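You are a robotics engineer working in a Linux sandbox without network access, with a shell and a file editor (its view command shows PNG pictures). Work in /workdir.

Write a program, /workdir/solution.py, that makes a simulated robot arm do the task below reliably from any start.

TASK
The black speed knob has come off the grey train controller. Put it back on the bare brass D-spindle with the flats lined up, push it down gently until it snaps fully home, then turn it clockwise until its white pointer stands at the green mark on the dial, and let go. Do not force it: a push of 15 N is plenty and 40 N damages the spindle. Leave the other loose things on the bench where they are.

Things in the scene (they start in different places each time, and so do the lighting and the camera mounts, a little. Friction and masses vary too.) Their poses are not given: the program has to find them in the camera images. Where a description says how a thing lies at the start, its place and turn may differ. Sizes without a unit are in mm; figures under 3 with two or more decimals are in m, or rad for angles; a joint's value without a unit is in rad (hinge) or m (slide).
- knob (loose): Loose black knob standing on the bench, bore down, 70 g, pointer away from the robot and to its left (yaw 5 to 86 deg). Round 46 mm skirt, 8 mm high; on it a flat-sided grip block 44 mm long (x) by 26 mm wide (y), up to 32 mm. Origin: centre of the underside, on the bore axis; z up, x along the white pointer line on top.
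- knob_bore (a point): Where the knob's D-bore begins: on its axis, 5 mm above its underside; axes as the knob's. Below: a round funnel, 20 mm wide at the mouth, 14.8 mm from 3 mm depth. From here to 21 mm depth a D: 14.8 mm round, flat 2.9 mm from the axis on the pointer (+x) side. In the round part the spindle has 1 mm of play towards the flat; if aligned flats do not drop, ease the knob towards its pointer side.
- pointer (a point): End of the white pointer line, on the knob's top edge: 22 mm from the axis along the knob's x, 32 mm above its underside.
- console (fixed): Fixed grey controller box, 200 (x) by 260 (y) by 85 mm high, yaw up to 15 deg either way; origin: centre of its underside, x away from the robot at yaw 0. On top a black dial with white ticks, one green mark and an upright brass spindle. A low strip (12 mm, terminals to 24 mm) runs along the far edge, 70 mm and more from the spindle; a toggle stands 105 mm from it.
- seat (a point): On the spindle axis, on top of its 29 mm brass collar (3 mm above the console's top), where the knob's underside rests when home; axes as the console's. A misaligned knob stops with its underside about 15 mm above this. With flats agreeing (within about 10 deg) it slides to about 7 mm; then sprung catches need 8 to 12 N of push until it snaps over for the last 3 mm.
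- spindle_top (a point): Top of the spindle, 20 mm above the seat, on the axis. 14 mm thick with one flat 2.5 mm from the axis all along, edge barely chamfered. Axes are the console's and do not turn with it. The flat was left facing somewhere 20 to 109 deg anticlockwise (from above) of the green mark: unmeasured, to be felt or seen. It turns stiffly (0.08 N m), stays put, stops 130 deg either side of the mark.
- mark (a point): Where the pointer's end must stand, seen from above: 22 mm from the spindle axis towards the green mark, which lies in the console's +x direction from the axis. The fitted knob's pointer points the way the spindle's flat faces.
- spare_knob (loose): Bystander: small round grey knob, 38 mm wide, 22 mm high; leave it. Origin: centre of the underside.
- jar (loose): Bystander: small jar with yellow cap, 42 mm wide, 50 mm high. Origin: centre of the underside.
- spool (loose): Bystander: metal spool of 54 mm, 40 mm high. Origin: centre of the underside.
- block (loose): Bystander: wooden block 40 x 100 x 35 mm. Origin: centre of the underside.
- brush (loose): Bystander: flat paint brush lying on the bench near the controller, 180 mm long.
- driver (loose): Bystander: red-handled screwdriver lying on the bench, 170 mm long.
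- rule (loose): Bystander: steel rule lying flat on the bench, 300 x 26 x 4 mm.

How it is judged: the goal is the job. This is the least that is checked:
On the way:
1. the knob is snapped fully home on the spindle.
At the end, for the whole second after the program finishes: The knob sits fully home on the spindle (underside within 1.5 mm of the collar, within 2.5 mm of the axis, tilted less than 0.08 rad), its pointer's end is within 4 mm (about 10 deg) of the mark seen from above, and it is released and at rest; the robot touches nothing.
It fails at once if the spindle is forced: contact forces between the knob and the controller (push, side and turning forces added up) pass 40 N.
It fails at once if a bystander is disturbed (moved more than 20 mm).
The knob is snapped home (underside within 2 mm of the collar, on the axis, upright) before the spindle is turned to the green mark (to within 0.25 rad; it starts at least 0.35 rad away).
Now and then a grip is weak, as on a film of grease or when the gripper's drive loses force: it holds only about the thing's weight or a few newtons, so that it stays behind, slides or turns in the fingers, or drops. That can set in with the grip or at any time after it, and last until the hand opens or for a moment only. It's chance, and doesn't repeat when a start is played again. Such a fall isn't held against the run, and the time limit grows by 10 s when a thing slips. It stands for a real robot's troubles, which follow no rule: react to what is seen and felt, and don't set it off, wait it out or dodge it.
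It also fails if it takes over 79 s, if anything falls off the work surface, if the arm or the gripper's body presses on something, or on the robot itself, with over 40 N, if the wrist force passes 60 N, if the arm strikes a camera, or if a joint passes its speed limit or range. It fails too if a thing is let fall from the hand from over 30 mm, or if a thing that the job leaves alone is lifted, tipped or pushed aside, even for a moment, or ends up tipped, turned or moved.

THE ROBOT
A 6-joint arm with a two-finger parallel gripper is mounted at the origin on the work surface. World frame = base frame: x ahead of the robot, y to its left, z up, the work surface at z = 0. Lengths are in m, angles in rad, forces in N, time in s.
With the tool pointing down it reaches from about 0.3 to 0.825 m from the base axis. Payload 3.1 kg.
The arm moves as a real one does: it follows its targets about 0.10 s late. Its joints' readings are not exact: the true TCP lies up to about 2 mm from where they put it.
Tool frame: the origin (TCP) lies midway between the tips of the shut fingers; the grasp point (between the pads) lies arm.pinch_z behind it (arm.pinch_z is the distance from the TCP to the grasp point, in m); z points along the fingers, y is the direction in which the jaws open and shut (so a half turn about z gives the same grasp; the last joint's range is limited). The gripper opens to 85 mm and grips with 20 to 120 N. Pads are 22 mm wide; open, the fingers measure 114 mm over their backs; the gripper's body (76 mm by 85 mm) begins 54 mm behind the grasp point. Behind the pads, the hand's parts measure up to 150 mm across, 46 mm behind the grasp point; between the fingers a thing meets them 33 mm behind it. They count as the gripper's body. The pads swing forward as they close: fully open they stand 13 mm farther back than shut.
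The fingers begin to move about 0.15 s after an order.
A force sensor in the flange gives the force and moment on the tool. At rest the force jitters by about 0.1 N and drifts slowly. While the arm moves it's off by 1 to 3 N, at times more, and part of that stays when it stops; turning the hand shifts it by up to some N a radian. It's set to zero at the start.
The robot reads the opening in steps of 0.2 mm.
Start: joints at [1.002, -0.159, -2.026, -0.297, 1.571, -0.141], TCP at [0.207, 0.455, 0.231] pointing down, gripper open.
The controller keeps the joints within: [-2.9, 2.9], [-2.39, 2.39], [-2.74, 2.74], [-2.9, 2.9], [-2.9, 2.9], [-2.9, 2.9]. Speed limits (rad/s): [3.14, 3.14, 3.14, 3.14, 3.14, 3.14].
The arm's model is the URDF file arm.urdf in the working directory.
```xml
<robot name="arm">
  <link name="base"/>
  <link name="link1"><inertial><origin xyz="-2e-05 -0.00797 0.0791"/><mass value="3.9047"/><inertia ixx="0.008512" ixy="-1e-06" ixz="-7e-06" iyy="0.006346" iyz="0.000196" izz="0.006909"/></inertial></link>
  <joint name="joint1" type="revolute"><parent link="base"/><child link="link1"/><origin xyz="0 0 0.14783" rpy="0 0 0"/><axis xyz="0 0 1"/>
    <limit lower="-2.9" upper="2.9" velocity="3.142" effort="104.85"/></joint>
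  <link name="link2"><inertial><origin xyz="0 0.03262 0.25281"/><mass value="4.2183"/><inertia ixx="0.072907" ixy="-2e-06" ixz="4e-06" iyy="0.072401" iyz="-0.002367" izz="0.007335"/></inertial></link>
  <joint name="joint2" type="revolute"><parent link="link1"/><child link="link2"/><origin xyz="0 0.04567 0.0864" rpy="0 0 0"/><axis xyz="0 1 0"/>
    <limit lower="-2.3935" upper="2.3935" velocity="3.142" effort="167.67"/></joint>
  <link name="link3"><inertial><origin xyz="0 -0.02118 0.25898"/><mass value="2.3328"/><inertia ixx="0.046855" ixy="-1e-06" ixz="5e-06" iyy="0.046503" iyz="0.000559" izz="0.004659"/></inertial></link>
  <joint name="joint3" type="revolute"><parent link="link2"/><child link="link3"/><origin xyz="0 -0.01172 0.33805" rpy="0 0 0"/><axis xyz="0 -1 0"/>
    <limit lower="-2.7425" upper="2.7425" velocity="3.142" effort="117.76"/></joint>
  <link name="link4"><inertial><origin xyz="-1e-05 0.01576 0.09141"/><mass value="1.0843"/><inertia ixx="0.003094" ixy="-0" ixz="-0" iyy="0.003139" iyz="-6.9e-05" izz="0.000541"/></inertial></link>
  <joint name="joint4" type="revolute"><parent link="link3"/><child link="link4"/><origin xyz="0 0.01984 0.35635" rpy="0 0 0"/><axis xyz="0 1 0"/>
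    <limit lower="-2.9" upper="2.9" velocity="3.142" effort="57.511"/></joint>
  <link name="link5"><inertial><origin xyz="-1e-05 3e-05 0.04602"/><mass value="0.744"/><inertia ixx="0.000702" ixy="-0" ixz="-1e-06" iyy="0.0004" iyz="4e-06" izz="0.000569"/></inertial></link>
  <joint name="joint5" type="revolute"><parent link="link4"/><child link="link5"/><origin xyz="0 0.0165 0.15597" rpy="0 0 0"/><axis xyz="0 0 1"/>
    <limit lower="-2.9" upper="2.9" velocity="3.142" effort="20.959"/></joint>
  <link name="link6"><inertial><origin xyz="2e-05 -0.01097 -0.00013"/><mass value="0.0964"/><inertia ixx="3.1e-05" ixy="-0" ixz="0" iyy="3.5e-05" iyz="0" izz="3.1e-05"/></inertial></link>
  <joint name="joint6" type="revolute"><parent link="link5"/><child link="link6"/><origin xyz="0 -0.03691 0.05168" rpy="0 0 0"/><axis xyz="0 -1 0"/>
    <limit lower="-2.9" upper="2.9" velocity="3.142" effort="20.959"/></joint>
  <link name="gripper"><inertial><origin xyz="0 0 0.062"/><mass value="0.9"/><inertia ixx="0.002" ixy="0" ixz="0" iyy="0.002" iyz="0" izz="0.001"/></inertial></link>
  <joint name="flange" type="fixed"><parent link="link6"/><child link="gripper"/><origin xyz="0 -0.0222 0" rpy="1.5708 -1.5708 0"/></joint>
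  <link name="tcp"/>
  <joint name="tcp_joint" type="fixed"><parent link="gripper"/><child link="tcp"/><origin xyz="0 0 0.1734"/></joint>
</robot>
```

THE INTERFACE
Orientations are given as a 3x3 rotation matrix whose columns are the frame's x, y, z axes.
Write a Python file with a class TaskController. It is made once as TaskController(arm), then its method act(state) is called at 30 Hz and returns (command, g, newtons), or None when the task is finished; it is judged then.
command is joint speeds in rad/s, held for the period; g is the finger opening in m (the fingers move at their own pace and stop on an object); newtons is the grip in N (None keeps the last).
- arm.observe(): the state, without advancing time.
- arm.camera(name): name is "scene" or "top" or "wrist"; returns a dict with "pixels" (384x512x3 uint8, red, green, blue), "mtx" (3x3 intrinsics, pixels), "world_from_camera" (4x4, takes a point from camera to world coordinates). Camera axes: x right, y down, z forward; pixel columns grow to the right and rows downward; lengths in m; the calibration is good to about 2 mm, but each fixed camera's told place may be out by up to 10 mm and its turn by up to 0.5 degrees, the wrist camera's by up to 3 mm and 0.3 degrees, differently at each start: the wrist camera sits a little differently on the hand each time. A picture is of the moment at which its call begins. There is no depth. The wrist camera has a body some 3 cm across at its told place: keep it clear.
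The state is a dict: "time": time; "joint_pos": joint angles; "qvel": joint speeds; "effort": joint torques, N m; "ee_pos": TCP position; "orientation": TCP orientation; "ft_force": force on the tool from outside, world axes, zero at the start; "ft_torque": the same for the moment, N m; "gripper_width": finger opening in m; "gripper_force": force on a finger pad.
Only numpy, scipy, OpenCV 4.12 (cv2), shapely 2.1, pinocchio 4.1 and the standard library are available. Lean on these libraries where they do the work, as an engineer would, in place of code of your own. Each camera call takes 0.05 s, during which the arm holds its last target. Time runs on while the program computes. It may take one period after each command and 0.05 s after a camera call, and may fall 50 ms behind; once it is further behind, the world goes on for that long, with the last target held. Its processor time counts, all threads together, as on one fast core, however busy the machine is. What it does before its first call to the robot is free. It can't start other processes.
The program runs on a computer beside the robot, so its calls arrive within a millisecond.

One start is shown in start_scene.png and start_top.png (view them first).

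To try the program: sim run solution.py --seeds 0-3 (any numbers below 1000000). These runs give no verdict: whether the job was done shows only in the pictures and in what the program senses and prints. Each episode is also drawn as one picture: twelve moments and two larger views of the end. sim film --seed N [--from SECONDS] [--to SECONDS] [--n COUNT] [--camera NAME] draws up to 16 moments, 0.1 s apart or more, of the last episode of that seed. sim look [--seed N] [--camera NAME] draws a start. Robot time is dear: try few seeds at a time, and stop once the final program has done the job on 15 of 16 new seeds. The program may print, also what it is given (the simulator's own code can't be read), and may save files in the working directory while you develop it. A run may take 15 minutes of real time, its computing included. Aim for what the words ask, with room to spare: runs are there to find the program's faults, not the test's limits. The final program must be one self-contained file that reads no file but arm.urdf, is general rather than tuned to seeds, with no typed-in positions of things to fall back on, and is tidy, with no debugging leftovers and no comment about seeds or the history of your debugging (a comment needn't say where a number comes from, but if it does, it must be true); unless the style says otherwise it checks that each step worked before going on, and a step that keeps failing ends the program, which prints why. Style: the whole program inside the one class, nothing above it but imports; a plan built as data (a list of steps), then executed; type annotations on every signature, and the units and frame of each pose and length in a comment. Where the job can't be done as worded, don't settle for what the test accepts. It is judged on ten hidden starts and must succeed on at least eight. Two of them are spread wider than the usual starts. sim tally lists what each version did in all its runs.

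View /workdir/start_scene.png

View /workdir/start_top.png

```bash
cd /workdir; ls -la; sim --help; sim run --help; sim look --help; sim film --help; nproc; python -V
```

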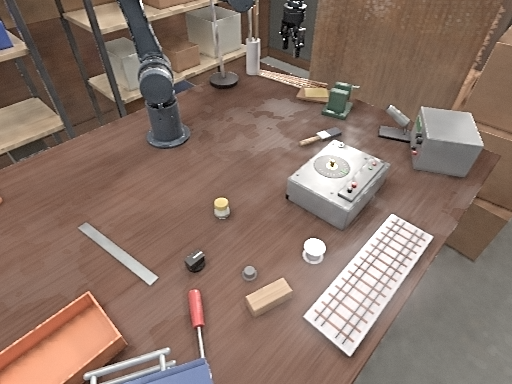

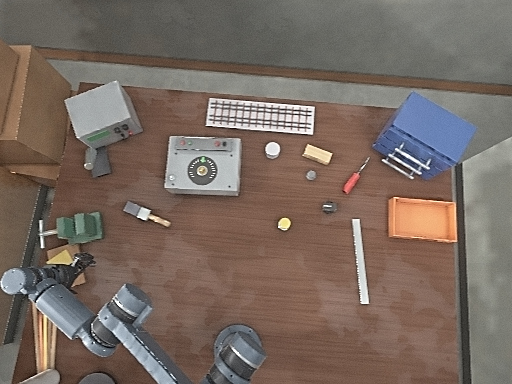

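```text
total 628
drwxr-xr-x  3 agent agent   4096 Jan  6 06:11 .
drwxr-xr-x 23 root  root    4096 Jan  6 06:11 ..
-rw-r--r--  1 agent agent   3044 Jan  1  1970 arm.urdf
drwxr-xr-x  2 agent agent   4096 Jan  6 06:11 pics
-rw-r--r--  1 agent agent 306784 Jan  1  1970 start_scene.png
-rw-r--r--  1 agent agent 317294 Jan  1  1970 start_top.png
usage: sim [-h] {run,look,film,tally} ...

positional arguments:
  {run,look,film,tally}

options:
  -h, --help            show this help message and exit
usage: sim run [-h] [--seeds SEEDS] [--film] program

positional arguments:
  program

options:
  -h, --help     show this help message and exit
  --seeds SEEDS
  --film
usage: sim look [-h] [--seed SEED] [--camera CAMERA]

options:
  -h, --help       show this help message and exit
  --seed SEED
  --camera CAMERA
usage: sim film [-h] [--seed SEED] [--from START] [--to STOP] [--n N]
                [--camera CAMERA]

options:
  -h, --help       show this help message and exit
  --seed SEED
  --from START
  --to STOP
  --n N
  --camera CAMERA
4
Python 3.13.15
```

```bash
cd /workdir; for s in 1 2 3 4 5 6; do sim look --seed $s --camera top; done; sim look --seed 1 --camera wrist; ls pics; sim tally; python -c "import cv2,pinocchio,scipy;print(cv2.__version__)"; python -c "import matplotlib"
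```

```text
picture: /workdir/pics/look_1.png
picture: /workdir/pics/look_2.png
picture: /workdir/pics/look_3.png
picture: /workdir/pics/look_4.png
picture: /workdir/pics/look_5.png
picture: /workdir/pics/look_6.png
picture: /workdir/pics/look_7.png
look_1.png
look_2.png
look_3.png
look_4.png
look_5.png
look_6.png
look_7.png
no runs yet
4.12.0
Traceback (most recent call last):
  File "<string>", line 1, in <module>
    import matplotlib
ModuleNotFoundError: No module named 'matplotlib'
```

```bash
cd /workdir; python -c "
import cv2,numpy as np
im=[cv2.imread(f'pics/look_{i}.png') for i in range(1,8)]
print([i.shape for i in im])
cv2.imwrite('m.png',np.vstack([np.hstack(im[0:3]),np.hstack(im[3:6])]))"
```

View /workdir/m.png

View /workdir/pics/look_7.png

```text
[(384, 512, 3), (384, 512, 3), (384, 512, 3), (384, 512, 3), (384, 512, 3), (384, 512, 3), (384, 512, 3)]
```

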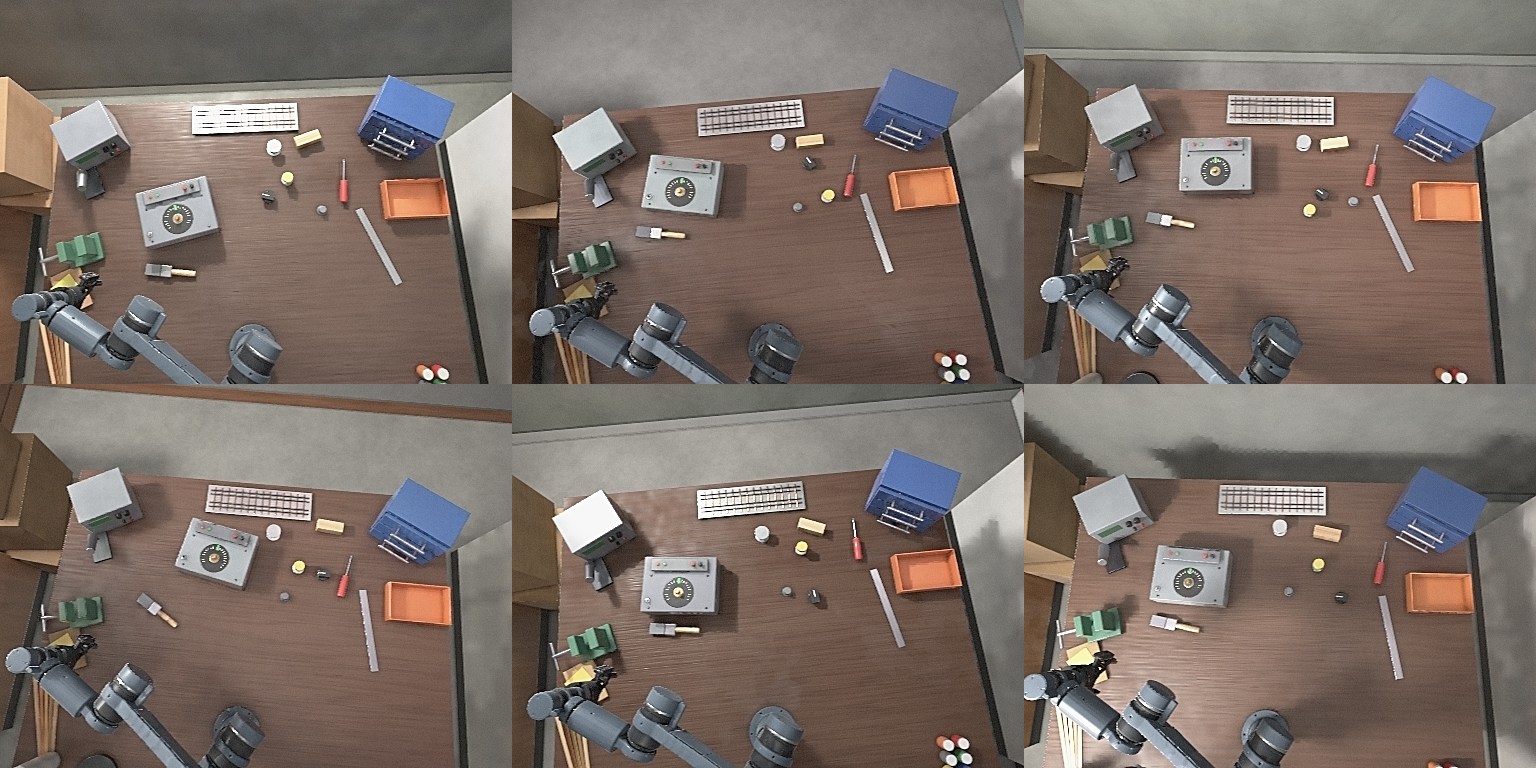

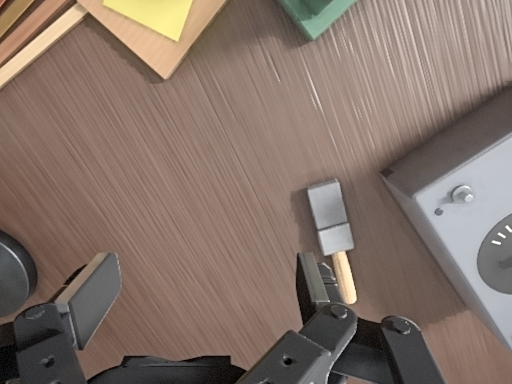

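```bash
cd /workdir; mkdir -p d; cat > probe.py <<'E'
import numpy as np, pickle, time
class TaskController:
    def __init__(s, arm):
        s.arm=arm
    def act(s, st):
        np.set_printoptions(precision=4,suppress=True)
        print(st, s.arm.pinch_z, [a for a in dir(s.arm) if a[0]!='_'])
        out={'st':st}
        for n in ('top','scene','wrist'):
            c=s.arm.camera(n); out[n]=c; print(n,c['mtx'],c['world_from_camera'],sep='\n')
        T=np.eye(4);T[:3,:3]=st['orientation'];T[:3,3]=st['ee_pos']
        print(np.linalg.inv(T)@c['world_from_camera'])
        pickle.dump(out,open('d/probe.pkl','wb'))
        return None
E
sim run probe.py --seeds 1; ls d pics
```

```text
seed 1: ran (1.45 s)
  peaks (forces smoothed over 0.04 s; joint_speed as a share of its limit): {'wrist_N': 0.07, 'joint_speed': 0.0}
  printed:
    {'time': 0.0, 'joint_pos': array([ 1.0021, -0.1585, -2.0329, -0.2894,  1.5742, -0.141 ]), 'qvel': array([-0.0004, -0.0005, -0.0024, -0.0007,  0.0022,  0.0015]), 'effort': array([  0.0183, -23.4804,  18.2237,  -4.4375,   0.0162,   0.0168]), 'ee_pos': array([0.2046, 0.452 , 0.2261]), 'orientation': array([[ 0.4148,  0.9099, -0.0105],
           [ 0.9098, -0.4149, -0.0101],
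           [-0.0135, -0.0054, -0.9999]]), 'ft_force': array([0., 0., 0.]), 'ft_torque': array([0.0056, 0.0038, 0.0021]), 'gripper_force': 0.0, 'gripper_width': 0.08547} 0.0187 ['PlanningError', 'camera', 'observe', 'pinch_z']
    top
    [[331.4132   0.     258.0837]
     [  0.     331.4132 194.491 ]
     [  0.       0.       1.    ]]
    [[-0.0391 -0.9739  0.2236  0.2549]
     [-0.9992  0.0409  0.0033 -0.0312]
     [-0.0124 -0.2233 -0.9747  1.2304]
     [ 0.      0.      0.      1.    ]]
    scene
    [[322.8244   0.     251.9997]
     [  0.     322.8244 186.5699]
     [  0.       0.       1.    ]]
    [[ 0.7626  0.435  -0.4788  0.9486]
     [ 0.6468 -0.5024  0.5737 -0.5482]
     [ 0.0091 -0.7472 -0.6645  0.6916]
     [ 0.      0.      0.      1.    ]]
    wrist
    [[309.564    0.     253.0754]
     [  0.     309.564  188.2123]
     [  0.       0.       1.    ]]
    [[ 0.9102 -0.3882 -0.1442  0.2594]
     [-0.4141 -0.8572 -0.3062  0.5214]
     [-0.0048  0.3384 -0.941   0.3668]
     [ 0.      0.      0.      1.    ]]
    [[ 0.0008 -0.9455 -0.3256  0.084 ]
     [ 1.      0.0005  0.0009  0.0204]
     [-0.0007 -0.3256  0.9455 -0.142 ]
     [ 0.      0.      0.      1.    ]]
1 run
d:
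probe.pkl

pics:
look_1.png
look_2.png
look_3.png
look_4.png
look_5.png
look_6.png
look_7.png
```

```bash
cd /workdir; python -c "
import cv2,numpy as np
im=[cv2.resize(cv2.imread(f'pics/look_{i}.png')[110:260,120:380],None,fx=3,fy=3,interpolation=cv2.INTER_CUBIC) for i in range(1,7)]
cv2.imwrite('m.png',np.vstack([np.hstack(im[0:2]),np.hstack(im[2:4]),np.hstack(im[4:6])]))"
```

View /workdir/m.png

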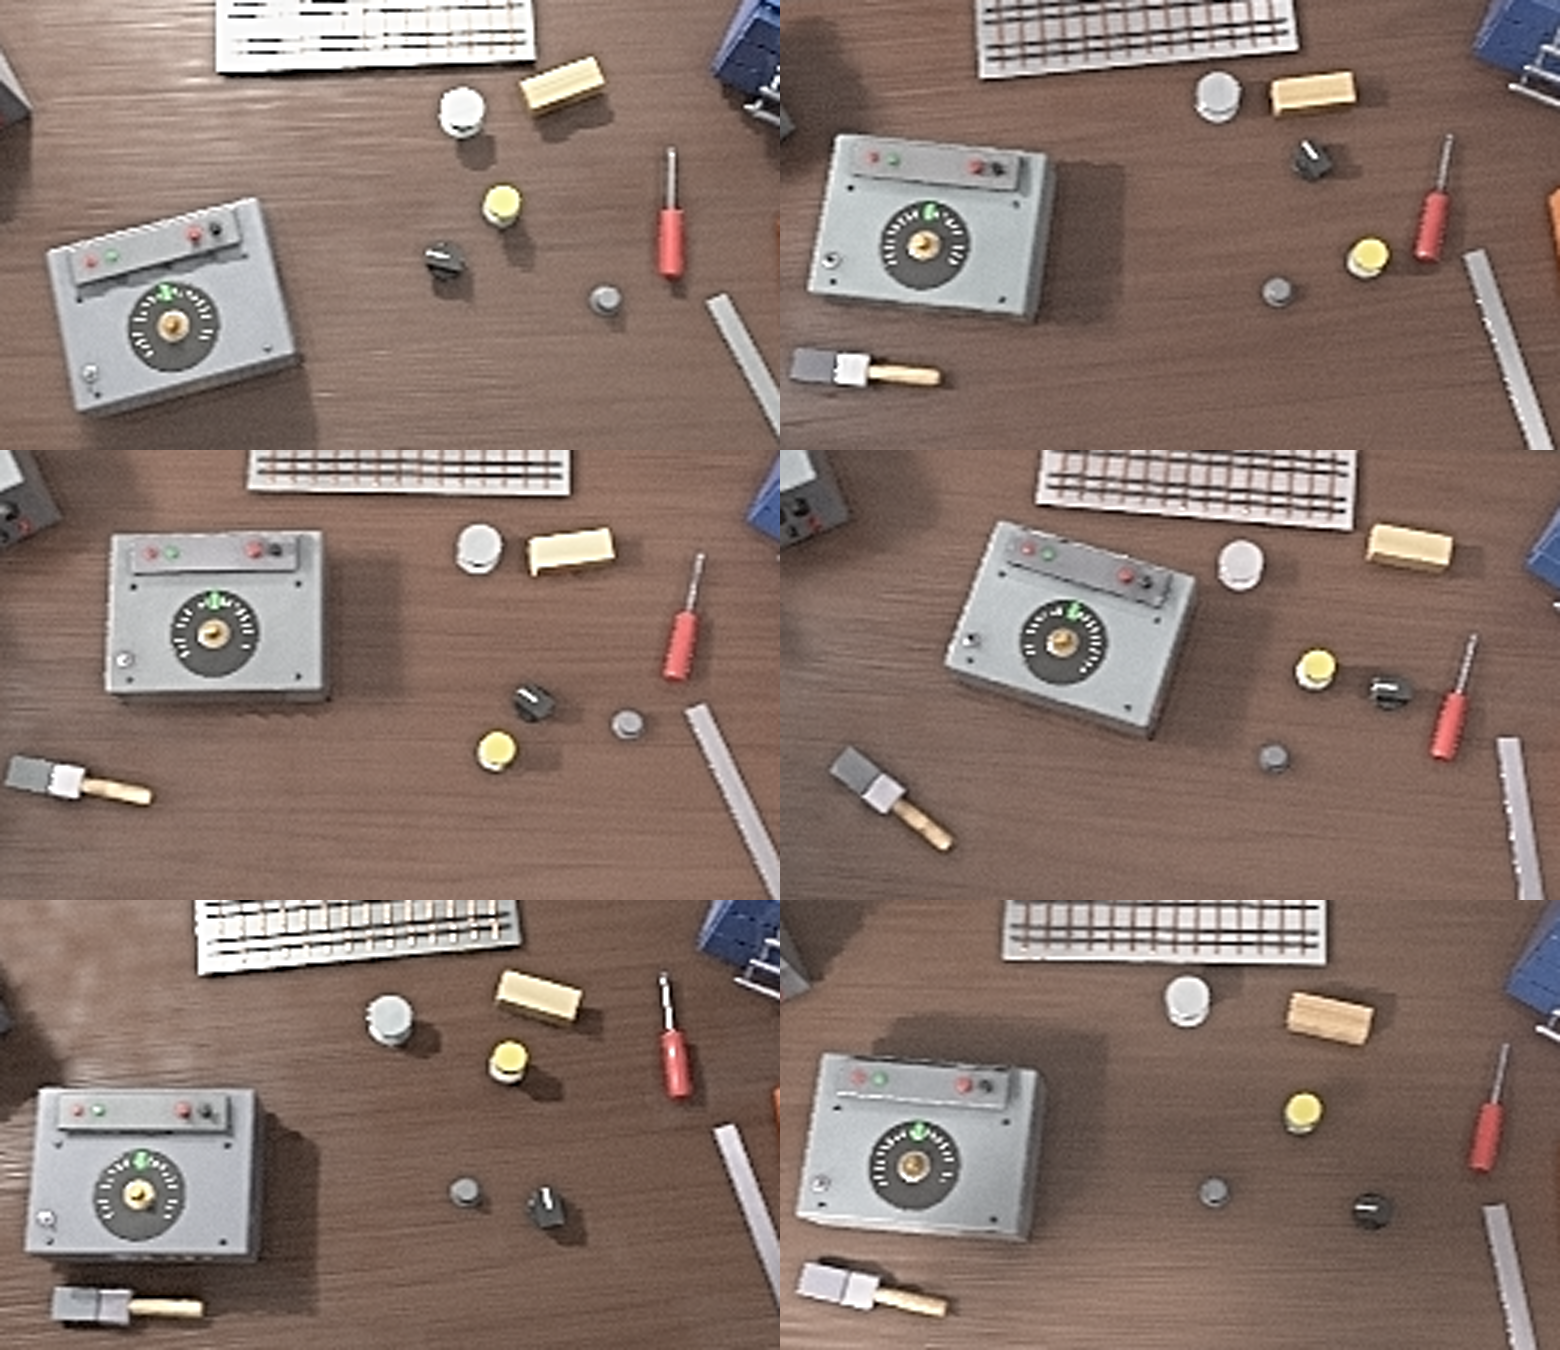

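```bash
cd /workdir; mkdir -p tops; for i in 1 2 3 4 5 6; do cp pics/look_$i.png tops/$i.png; done; for s in $(seq 7 30); do f=$(sim look --seed $s --camera top | awk '{print $2}'); cp $f tops/$s.png; done
cat > coarse.py <<'E'
import cv2,numpy as np,pickle,time
def ortho(cam,c,z,half,res):
    n=int(round(half/res))
    A=np.array([[res,0,c[0]-n*res],[0,res,c[1]-n*res],[0,0,z],[0,0,1]])
    H=cam['mtx']@np.linalg.inv(cam['world_from_camera'])[:3]@A
    return cv2.warpPerspective(cam['pixels'],H,(2*n+1,2*n+1),flags=cv2.INTER_LINEAR|cv2.WARP_INVERSE_MAP).astype(np.float32),A
def ring(img,r0,r1,res,sectors=1):
    n=int(r1/res)+1
    y,x=np.mgrid[-n:n+1,-n:n+1]*res
    r=np.hypot(x,y); s=((np.arctan2(y,x)/(2*np.pi))%1*sectors).astype(int)
    out=[]
    for k in range(sectors):
        K=((r>=r0)&(r<=r1)&(s==k)).astype(np.float32)
        out.append(cv2.filter2D(img,-1,K/K.sum()))
    return np.array(out)
def peaks(sc,A,res,k=3):
    sc=sc.copy();out=[]
    yy,xx=np.indices(sc.shape); X=A[0,2]+xx*res;Y=A[1,2]+yy*res
    R=np.hypot(X,Y); sc[(R<.28)|(R>.83)]=-9
    for _ in range(k):
        i=np.unravel_index(sc.argmax(),sc.shape); out.append((round(X[i],3),round(Y[i],3),round(float(sc[i]),2)))
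        sc[np.hypot(X-X[i],Y-Y[i])<.05]=-9
    return out
def dial(cam):
    res=.004
    im,A=ortho(cam,(.45,0),.085,.6,res); L=np.log(im+10)
    g=L.mean(2)
    dark=ring(g,.02,.036,res)[0]
    a=ring(g,.058,.068,res,6).min(0)-dark
    b=ring(L[...,0]-L[...,2],0,.012,res)[0]-ring(L[...,0]-L[...,2],.02,.036,res)[0]
    return peaks(np.minimum(a,2*b),A,res)
def knob(cam):
    res=.004
    im,A=ortho(cam,(.45,0),.015,.6,res); L=np.log(im+10)
    r=L[...,0]; red=L[...,0]-L[...,1]
    rr=cv2.erode(r,np.ones((2,2)),anchor=(0,0)) if 0 else cv2.morphologyEx(r,cv2.MORPH_OPEN,np.ones((3,3)))
    a=np.sort(ring(r,.030,.042,res,8),0)[1]-ring(rr,0,.019,res)[0]
    b=np.sort(ring(red,.030,.042,res,8),0)[1]-ring(red,0,.019,res)[0]
    return peaks(np.minimum(a,4*b),A,res)
if __name__=='__main__':
    cam=pickle.load(open('d/probe.pkl','rb'))['top']
    for s in range(1,31):
        cam['pixels']=cv2.imread(f'tops/{s}.png')[...,::-1].copy()
        t=time.process_time();d=dial(cam);k=knob(cam)
        print(s,np.array(d[:2]).tolist(),np.array(k).tolist(),round(time.process_time()-t,2))
E
python coarse.py
```

```text
1 [[0.442, 0.256, 0.49], [0.626, 0.544, 0.16]] [[0.518, -0.064, 0.36], [0.242, 0.592, 0.24], [-0.026, 0.452, 0.15]] 0.36
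2 [[0.542, 0.296, 0.66], [0.746, -0.1, 0.15]] [[0.642, -0.188, 0.29], [-0.15, -0.532, 0.22], [0.606, 0.32, 0.19]] 0.36
3 [[0.614, 0.212, 0.64], [0.21, 0.324, 0.17]] [[0.534, -0.172, 0.29], [0.014, 0.452, 0.23], [0.678, 0.236, 0.19]] 0.35
4 [[0.602, 0.128, 0.68], [0.146, 0.416, 0.16]] [[0.322, 0.6, 0.32], [0.53, -0.28, 0.28], [0.662, 0.132, 0.25]] 0.34
5 [[0.482, 0.3, 0.52], [0.142, 0.552, 0.23]] [[-0.15, -0.596, 0.27], [-0.15, -0.536, 0.27], [0.446, -0.192, 0.21]] 0.36
6 [[0.518, 0.308, 0.6], [0.082, 0.416, 0.14]] [[-0.15, -0.528, 0.39], [0.454, -0.244, 0.37], [-0.15, -0.58, 0.28]] 0.35
7 [[0.674, 0.136, 0.63], [0.73, -0.04, 0.25]] [[0.334, 0.6, 0.58], [-0.15, -0.588, 0.3], [-0.15, -0.532, 0.3]] 0.35
8 [[0.41, 0.376, 0.5], [0.242, 0.544, 0.12]] [[0.55, 0.596, 0.32], [-0.15, -0.528, 0.27], [0.462, 0.412, 0.23]] 0.33
9 [[0.49, 0.3, 0.46], [0.526, 0.52, 0.16]] [[0.542, -0.168, 0.27], [-0.15, -0.476, 0.21], [0.626, -0.436, 0.18]] 0.31
10 [[0.566, 0.168, 0.55], [0.062, 0.472, 0.12]] [[0.558, -0.248, 0.24], [0.626, 0.172, 0.22], [-0.15, -0.588, 0.22]] 0.31
11 [[0.47, 0.172, 0.65], [0.062, 0.456, 0.14]] [[-0.15, -0.528, 0.49], [-0.15, -0.596, 0.36], [0.558, -0.204, 0.35]] 0.34
12 [[0.406, 0.376, 0.73], [0.07, 0.352, 0.16]] [[0.542, -0.28, 0.42], [0.454, 0.388, 0.23], [0.474, -0.096, 0.21]] 0.38
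13 [[0.554, 0.144, 0.53], [0.194, 0.584, 0.17]] [[0.494, -0.212, 0.41], [0.614, 0.16, 0.19], [-0.018, 0.456, 0.18]] 0.36
14 [[0.534, 0.124, 0.63], [0.122, 0.408, 0.16]] [[0.414, 0.596, 0.27], [0.59, 0.14, 0.23], [0.574, -0.108, 0.23]] 0.36
15 [[0.542, 0.164, 0.39], [0.138, 0.368, 0.14]] [[-0.15, -0.528, 0.44], [0.542, -0.224, 0.25], [0.662, -0.408, 0.23]] 0.36
16 [[0.602, 0.152, 0.48], [0.518, 0.208, 0.24]] [[0.326, 0.592, 0.38], [0.478, -0.348, 0.35], [-0.15, -0.588, 0.33]] 0.31
17 [[0.602, 0.108, 0.56], [0.078, 0.36, 0.13]] [[-0.15, -0.6, 0.56], [-0.15, -0.544, 0.5], [0.518, -0.168, 0.28]] 0.33
18 [[0.634, 0.128, 0.62], [0.142, 0.38, 0.15]] [[0.57, -0.312, 0.38], [0.698, 0.136, 0.24], [0.034, 0.476, 0.17]] 0.36
19 [[0.458, 0.356, 0.32], [0.162, 0.348, 0.12]] [[0.466, -0.216, 0.3], [0.51, 0.376, 0.2], [-0.15, -0.496, 0.18]] 0.35
20 [[0.482, 0.284, 0.55], [0.03, 0.448, 0.15]] [[0.646, -0.116, 0.35], [-0.01, 0.488, 0.29], [0.538, 0.316, 0.24]] 0.36
21 [[0.446, 0.276, 0.48], [0.506, 0.54, 0.12]] [[-0.15, -0.576, 0.3], [0.486, -0.296, 0.24], [-0.15, -0.524, 0.23]] 0.36
22 [[0.586, 0.204, 0.65], [0.122, 0.412, 0.14]] [[-0.15, -0.584, 0.29], [0.646, -0.124, 0.28], [-0.15, -0.532, 0.27]] 0.37
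23 [[0.526, 0.232, 0.6], [0.23, 0.584, 0.24]] [[0.578, -0.124, 0.3], [0.426, 0.596, 0.23], [0.582, 0.236, 0.22]] 0.34
24 [[0.47, 0.264, 0.49], [-0.01, 0.392, 0.15]] [[-0.15, -0.596, 0.71], [-0.15, -0.544, 0.55], [-0.146, -0.492, 0.26]] 0.37
25 [[0.622, 0.176, 0.31], [0.138, 0.384, 0.16]] [[0.302, 0.6, 0.3], [0.534, -0.16, 0.2], [0.682, 0.2, 0.15]] 0.36
26 [[0.502, 0.204, 0.53], [0.214, 0.572, 0.2]] [[0.494, -0.196, 0.26], [0.558, 0.228, 0.24], [-0.15, -0.576, 0.21]] 0.43
27 [[0.506, 0.176, 0.64], [0.022, 0.38, 0.14]] [[0.386, -0.2, 0.31], [0.558, 0.196, 0.24], [0.014, 0.44, 0.24]] 0.37
28 [[0.634, 0.144, 0.57], [0.202, 0.364, 0.16]] [[0.35, -0.336, 0.35], [0.302, 0.6, 0.29], [-0.15, -0.58, 0.24]] 0.37
29 [[0.518, 0.092, 0.57], [0.13, 0.428, 0.15]] [[0.43, 0.596, 0.25], [-0.15, -0.576, 0.22], [-0.15, -0.524, 0.2]] 0.35
30 [[0.634, 0.236, 0.51], [0.082, 0.392, 0.16]] [[-0.15, -0.592, 0.78], [-0.15, -0.54, 0.6], [0.266, 0.596, 0.3]] 0.36
```

```bash
cd /workdir; cat > base.py <<'E'
import pinocchio as pin
class Base:
    DT=1/30
    def __init__(s,arm):
        s.arm=arm; s.m=pin.buildModelFromUrdf('arm.urdf'); s.d=s.m.createData(); s.f=s.m.getFrameId('tcp')
        s.g=.085; s.N=40; s.gen=None; s.log=[]; s.shots=[]
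    def ik(s,p):
        c,n=np.cos(p[3]),np.sin(p[3]); R=np.array([[c,n,0],[n,-c,0],[0,0,-1.]])
        q=s.q.copy()
        for _ in range(3):
            J=pin.computeFrameJacobian(s.m,s.d,q,s.f,pin.LOCAL_WORLD_ALIGNED); pin.framesForwardKinematics(s.m,s.d,q); T=s.d.oMf[s.f]
            q+=np.linalg.solve(J,np.r_[p[:3]-T.translation,pin.log3(R@T.rotation.T)])
        return q
    def step(s,p):
        s.p=np.array(p,float); v=(s.ik(s.p)-s.q)/s.DT; v/=max(1,abs(v).max()/2); s.q=s.q+v*s.DT
        yield v
    def move(s,p,v=.35,w=1.5):
        p=np.array(p,float);p0=s.p.copy();L=np.linalg.norm((p-p0)[:3])
        T=max(1.875*L/v,1.875*abs(p[3]-p0[3])/w,np.sqrt(5.8*L/1.2),.2); n=int(T/s.DT)+1
        for i in range(1,n+1):
            u=i/n; yield from s.step(p0+(p-p0)*u**3*(10-15*u+6*u*u))
    def wait(s,t):
        for _ in range(int(t*30)): yield from s.step(s.p)
    def shot(s,tag,name='wrist'):
        st=s.arm.observe(); c=s.arm.camera(name); s.shots.append((tag,st,c)); return c
    def act(s,st):
        s.st=st
        if s.gen is None:
            s.q=np.array(st['joint_pos']); R=st['orientation']; s.p=np.r_[st['ee_pos'],np.arctan2(R[1,0],R[0,0])]; s.gen=s.run()
        s.log.append((st,s.q.copy(),s.p.copy()))
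        try: return next(s.gen),s.g,s.N
        except StopIteration:
            pickle.dump((s.log,s.shots),open(f'd/run_{int(time.time()*10)}.pkl','wb')); return None
E
cat > c1.py <<'E'
class TaskController(Base):
    def run(s):
        top=s.shot('top','top'); s.shot('scene','scene')
        D=np.array(dial(top)[0][:2]); K=[np.array(k[:2]) for k in knob(top) if k[0]>.3 and k[1]<0][0]
        print(D,K)
        def over(c,z,yaw,back,side=.0204):
            return [c[0]-back*np.cos(yaw)-side*np.sin(yaw),c[1]-back*np.sin(yaw)+side*np.cos(yaw),z,yaw]
        for tag,p in [('d0',over(D,.19,1.1,.04)),('d1',over(D,.135,1.1,.084)),('d2',over(D,.135,1.1,.03)),('d3',over(D,.135,-.5,.03)),('d4',over(D,.135,-.5,.084)),('d5',over(D,.135,2.3,.03)),
            ('up',over(D,.17,.8,.03)),('k0',over(K,.15,.8,.04)),('k1',over(K,.08,.8,.084)),('k2',over(K,.08,.8,.02,0))]:
            yield from s.move(p); yield from s.wait(.4); s.shot(tag)
E
(sed '/^if __name__/,$d' coarse.py; cat base.py c1.py) > run1.py; sim run run1.py --seeds 1,5,6; ls d
```

```text
seed 1: ran (19.7 s)
  peaks (forces smoothed over 0.04 s; joint_speed as a share of its limit): {'wrist_N': 3.17, 'joint_speed': 0.51}
  printed:
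    [0.442 0.256] [ 0.518 -0.064]
seed 5: ran (20.77 s)
  peaks (forces smoothed over 0.04 s; joint_speed as a share of its limit): {'wrist_N': 3.17, 'joint_speed': 0.51}
  printed:
    [0.502 0.28 ] [ 0.438 -0.208]
seed 6: ran (21.1 s)
  peaks (forces smoothed over 0.04 s; joint_speed as a share of its limit): {'wrist_N': 3.49, 'joint_speed': 0.51}
  printed:
    [0.506 0.28 ] [ 0.474 -0.272]
seed 1 drawn, picture: /workdir/pics/film_4_1.png
seed 5 drawn, picture: /workdir/pics/film_4_5.png
seed 6 drawn, picture: /workdir/pics/film_4_6.png
3 run
probe.pkl
run_17992162647.pkl
run_17992162684.pkl
run_17992162686.pkl
```

```bash
cd /workdir; cat > v.py <<'E'
import pickle,glob,cv2,numpy as np
np.set_printoptions(precision=4,suppress=True,linewidth=200)
for i,f in enumerate(sorted(glob.glob('d/run_*'))):
    log,sh=pickle.load(open(f,'rb'))
    im=[c['pixels'][...,::-1] for t,s,c in sh if t not in('top','scene','up')]
    cv2.imwrite(f'm{i}.png',np.vstack([np.hstack(im[j:j+3]) for j in (0,3,6)]))
    T=np.array([l[0]['time'] for l in log])
    for t,s,c in sh:
        k=np.searchsorted(T,s['time']-1e-6); k=min(k,len(T)-1)
        M=np.eye(4);M[:3,:3]=s['orientation'];M[:3,3]=s['ee_pos']
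        print(t,round(s['time'],2),(s['ee_pos']-log[k][2][:3])*1e3,(s['joint_pos']-log[k][1])*1e3,s['ft_force'],(np.linalg.inv(M)@c['world_from_camera'])[:3,3])
E
python v.py
```

View /workdir/m0.png

View /workdir/m2.png

```text
top 0.0 [0. 0. 0.] [0. 0. 0. 0. 0. 0.] [0. 0. 0.] [-0.4324  0.2408 -0.9998]
scene 0.05 [0.0056 0.0064 0.0224] [-1.6325  7.1747 14.6573 21.6183  3.4453 -1.582 ] [ 0.0689 -0.0243  0.2296] [-0.6077  1.0895 -0.4632]
d0 2.13 [ 4.4777 -0.2615  4.9722] [-1.8457 -0.3669  6.1163 -7.2533 -4.2093  0.0215] [-0.6797  0.0849  0.1124] [ 0.084   0.0204 -0.142 ]
d1 3.18 [4.9771 0.8957 5.3691] [-0.3735  0.3587  7.7736 -7.4925 -1.8326 -0.0245] [-0.1397  0.8815  0.292 ] [ 0.084   0.0204 -0.142 ]
d2 4.17 [3.8478 1.5442 4.7981] [ 1.3622 -0.8687  5.6642 -7.365  -2.7068 -0.4795] [-0.6044  0.1659 -0.3537] [ 0.084   0.0204 -0.142 ]
d3 6.65 [4.6126 1.3482 5.0149] [-0.1111 -0.0231  6.6829 -7.8751 -3.3303  0.0653] [-7.1047  1.4257 -0.2397] [ 0.084   0.0204 -0.142 ]
d4 7.63 [3.3945 3.4031 5.1794] [ 3.4824  0.0812  6.9568 -8.2459 -2.508   0.113 ] [-6.517   1.6532 -0.0336] [ 0.084   0.0204 -0.142 ]
d5 11.62 [4.6058 0.6591 4.9123] [-0.0517 -0.1644  6.4592 -7.5933 -3.3524  0.0025] [ 1.5276  4.8708 -0.2954] [ 0.084   0.0204 -0.142 ]
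up 13.97 [4.7089 0.8364 5.3567] [-0.3128  0.2287  7.4646 -7.3636 -3.9512 -0.1976] [-1.2637 -0.3742 -0.6772] [ 0.084   0.0204 -0.142 ]
k0 16.22 [ 3.7003 -2.8612  4.8641] [-1.3595 -0.2888  6.3476 -7.0287 -4.0508  0.0408] [-2.0554 -0.8458  0.1053] [ 0.084   0.0204 -0.142 ]
k1 17.3 [ 5.1457 -2.2139  5.3106] [ 0.9065 -0.2808  7.9652 -7.458  -2.0225 -0.0188] [-1.4697 -0.0862  0.2833] [ 0.084   0.0204 -0.142 ]
k2 18.35 [ 4.4868 -1.5102  4.453 ] [ 0.7727 -0.0421  5.9055 -8.2521 -2.3504 -0.3622] [-0.8308 -0.8291  0.3097] [ 0.084   0.0204 -0.142 ]
top 0.0 [0. 0. 0.] [0. 0. 0. 0. 0. 0.] [0. 0. 0.] [-0.43    0.2809 -0.9958]
scene 0.05 [-0.0005  0.0087  0.0241] [-1.6207  7.1609 14.6389 21.5939  3.4478 -1.5859] [-0.1034 -0.0476  0.1576] [-0.5927  1.0801 -0.4975]
d0 2.3 [4.4067 0.2046 5.095 ] [-0.849  -0.2775  6.4109 -7.3017 -3.9585 -0.0021] [-0.8971  0.2762 -0.1246] [ 0.084   0.0204 -0.142 ]
d1 3.35 [4.971  1.0639 5.2561] [ 0.2166  0.4582  7.7943 -7.5052 -2.4808 -0.0347] [ 0.5094  0.1121 -0.1054] [ 0.084   0.0204 -0.142 ]
d2 4.33 [3.6649 2.3208 5.1086] [ 3.7557 -0.7946  5.8241 -8.3412 -5.2458 -0.4203] [ 0.1602 -0.3923  0.4648] [ 0.084   0.0204 -0.142 ]
d3 6.82 [4.5023 1.1718 4.9259] [-0.2093 -0.0032  6.6621 -7.3883 -3.2921  0.0569] [ 2.0207 -5.8779 -0.1478] [ 0.084   0.0204 -0.142 ]
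d4 7.8 [2.969  3.554  4.9333] [ 3.6967  0.082   6.955  -7.0327 -2.0478  0.1006] [ 1.9246 -5.465   0.4933] [ 0.084   0.0204 -0.142 ]
d5 11.78 [4.584  0.6917 4.9613] [-0.034  -0.1546  6.4758 -7.6516 -3.3199 -0.0036] [-4.5298 -0.7674  0.6314] [ 0.084   0.0204 -0.142 ]
up 14.13 [4.71   0.7964 5.2532] [-0.3255  0.2845  7.3796 -7.368  -3.8832 -0.1978] [ 1.0223 -1.0403  0.1612] [ 0.084   0.0204 -0.142 ]
k0 17.62 [ 2.8935 -3.4696  4.9988] [ 0.2741 -0.153   6.6163 -7.3293 -3.5799 -0.0602] [ 0.6385 -0.0895 -0.269 ] [ 0.084   0.0204 -0.142 ]
k1 18.7 [ 3.7627 -4.048   5.3033] [ 0.9394 -0.2408  7.8764 -7.4883 -2.3883 -0.0398] [ 1.0874 -0.7236  0.5136] [ 0.084   0.0204 -0.142 ]
k2 19.75 [ 3.551  -3.2032  4.5714] [ 0.5973 -0.0952  6.1745 -7.9318 -2.3619 -0.2122] [ 1.1145 -0.4239  0.4453] [ 0.084   0.0204 -0.142 ]
top 0.0 [0. 0. 0.] [0. 0. 0. 0. 0. 0.] [0. 0. 0.] [-0.4177  0.2474 -0.9906]
scene 0.05 [0.0085 0.0013 0.0192] [-1.6414  7.1631 14.6331 21.5975  3.4416 -1.5723] [-0.3177 -0.1071  0.1822] [-0.5969  1.0883 -0.4898]
d0 2.3 [4.4076 0.2022 5.0905] [-0.8732 -0.28    6.4101 -7.2798 -3.9761  0.0108] [-0.1556 -0.4623 -0.234 ] [ 0.084   0.0204 -0.142 ]
d1 3.35 [4.9844 1.0259 5.2543] [ 0.1375  0.4561  7.7897 -7.4924 -2.5354 -0.0133] [ 0.0661 -0.2003 -0.1231] [ 0.084   0.0204 -0.142 ]
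d2 4.33 [3.5604 2.5438 5.1173] [ 4.1738 -0.7942  5.8152 -8.4248 -5.15   -0.3967] [-0.0887 -0.2361 -0.1199] [ 0.084   0.0204 -0.142 ]
d3 6.82 [4.4931 1.1964 4.9224] [-0.2089 -0.0113  6.6578 -7.3736 -3.2432  0.079 ] [ 4.0522 -2.4575  0.283 ] [ 0.084   0.0204 -0.142 ]
d4 7.8 [2.96   3.5627 4.9249] [ 3.6827  0.0952  6.963  -7.0169 -1.9802  0.1114] [ 3.3381 -1.7439  0.2256] [ 0.084   0.0204 -0.142 ]
d5 11.78 [4.5923 0.6879 4.9625] [-0.0635 -0.1674  6.4657 -7.6618 -3.3207  0.0187] [-1.873  -2.3482 -0.2373] [ 0.084   0.0204 -0.142 ]
up 14.13 [4.7116 0.8051 5.2559] [-0.3423  0.2788  7.381  -7.3614 -3.875  -0.202 ] [ 1.5136 -0.3625 -0.1262] [ 0.084   0.0204 -0.142 ]
k0 17.28 [ 2.8635 -3.5139  4.9766] [-0.2613 -0.1674  6.5432 -7.2989 -3.7279 -0.0311] [0.5442 0.0779 0.2687] [ 0.084   0.0204 -0.142 ]
k1 18.37 [ 3.9343 -4.0578  5.3209] [ 0.5165 -0.2539  8.019  -7.4562 -1.81   -0.0205] [ 0.8611 -0.1475  0.7572] [ 0.084   0.0204 -0.142 ]
k2 19.42 [ 4.4455 -2.4995  4.8458] [ 2.1494 -0.1347  6.1143 -9.5456 -1.8423 -0.2436] [ 1.1163 -0.0432  0.6784] [ 0.084   0.0204 -0.142 ]
```

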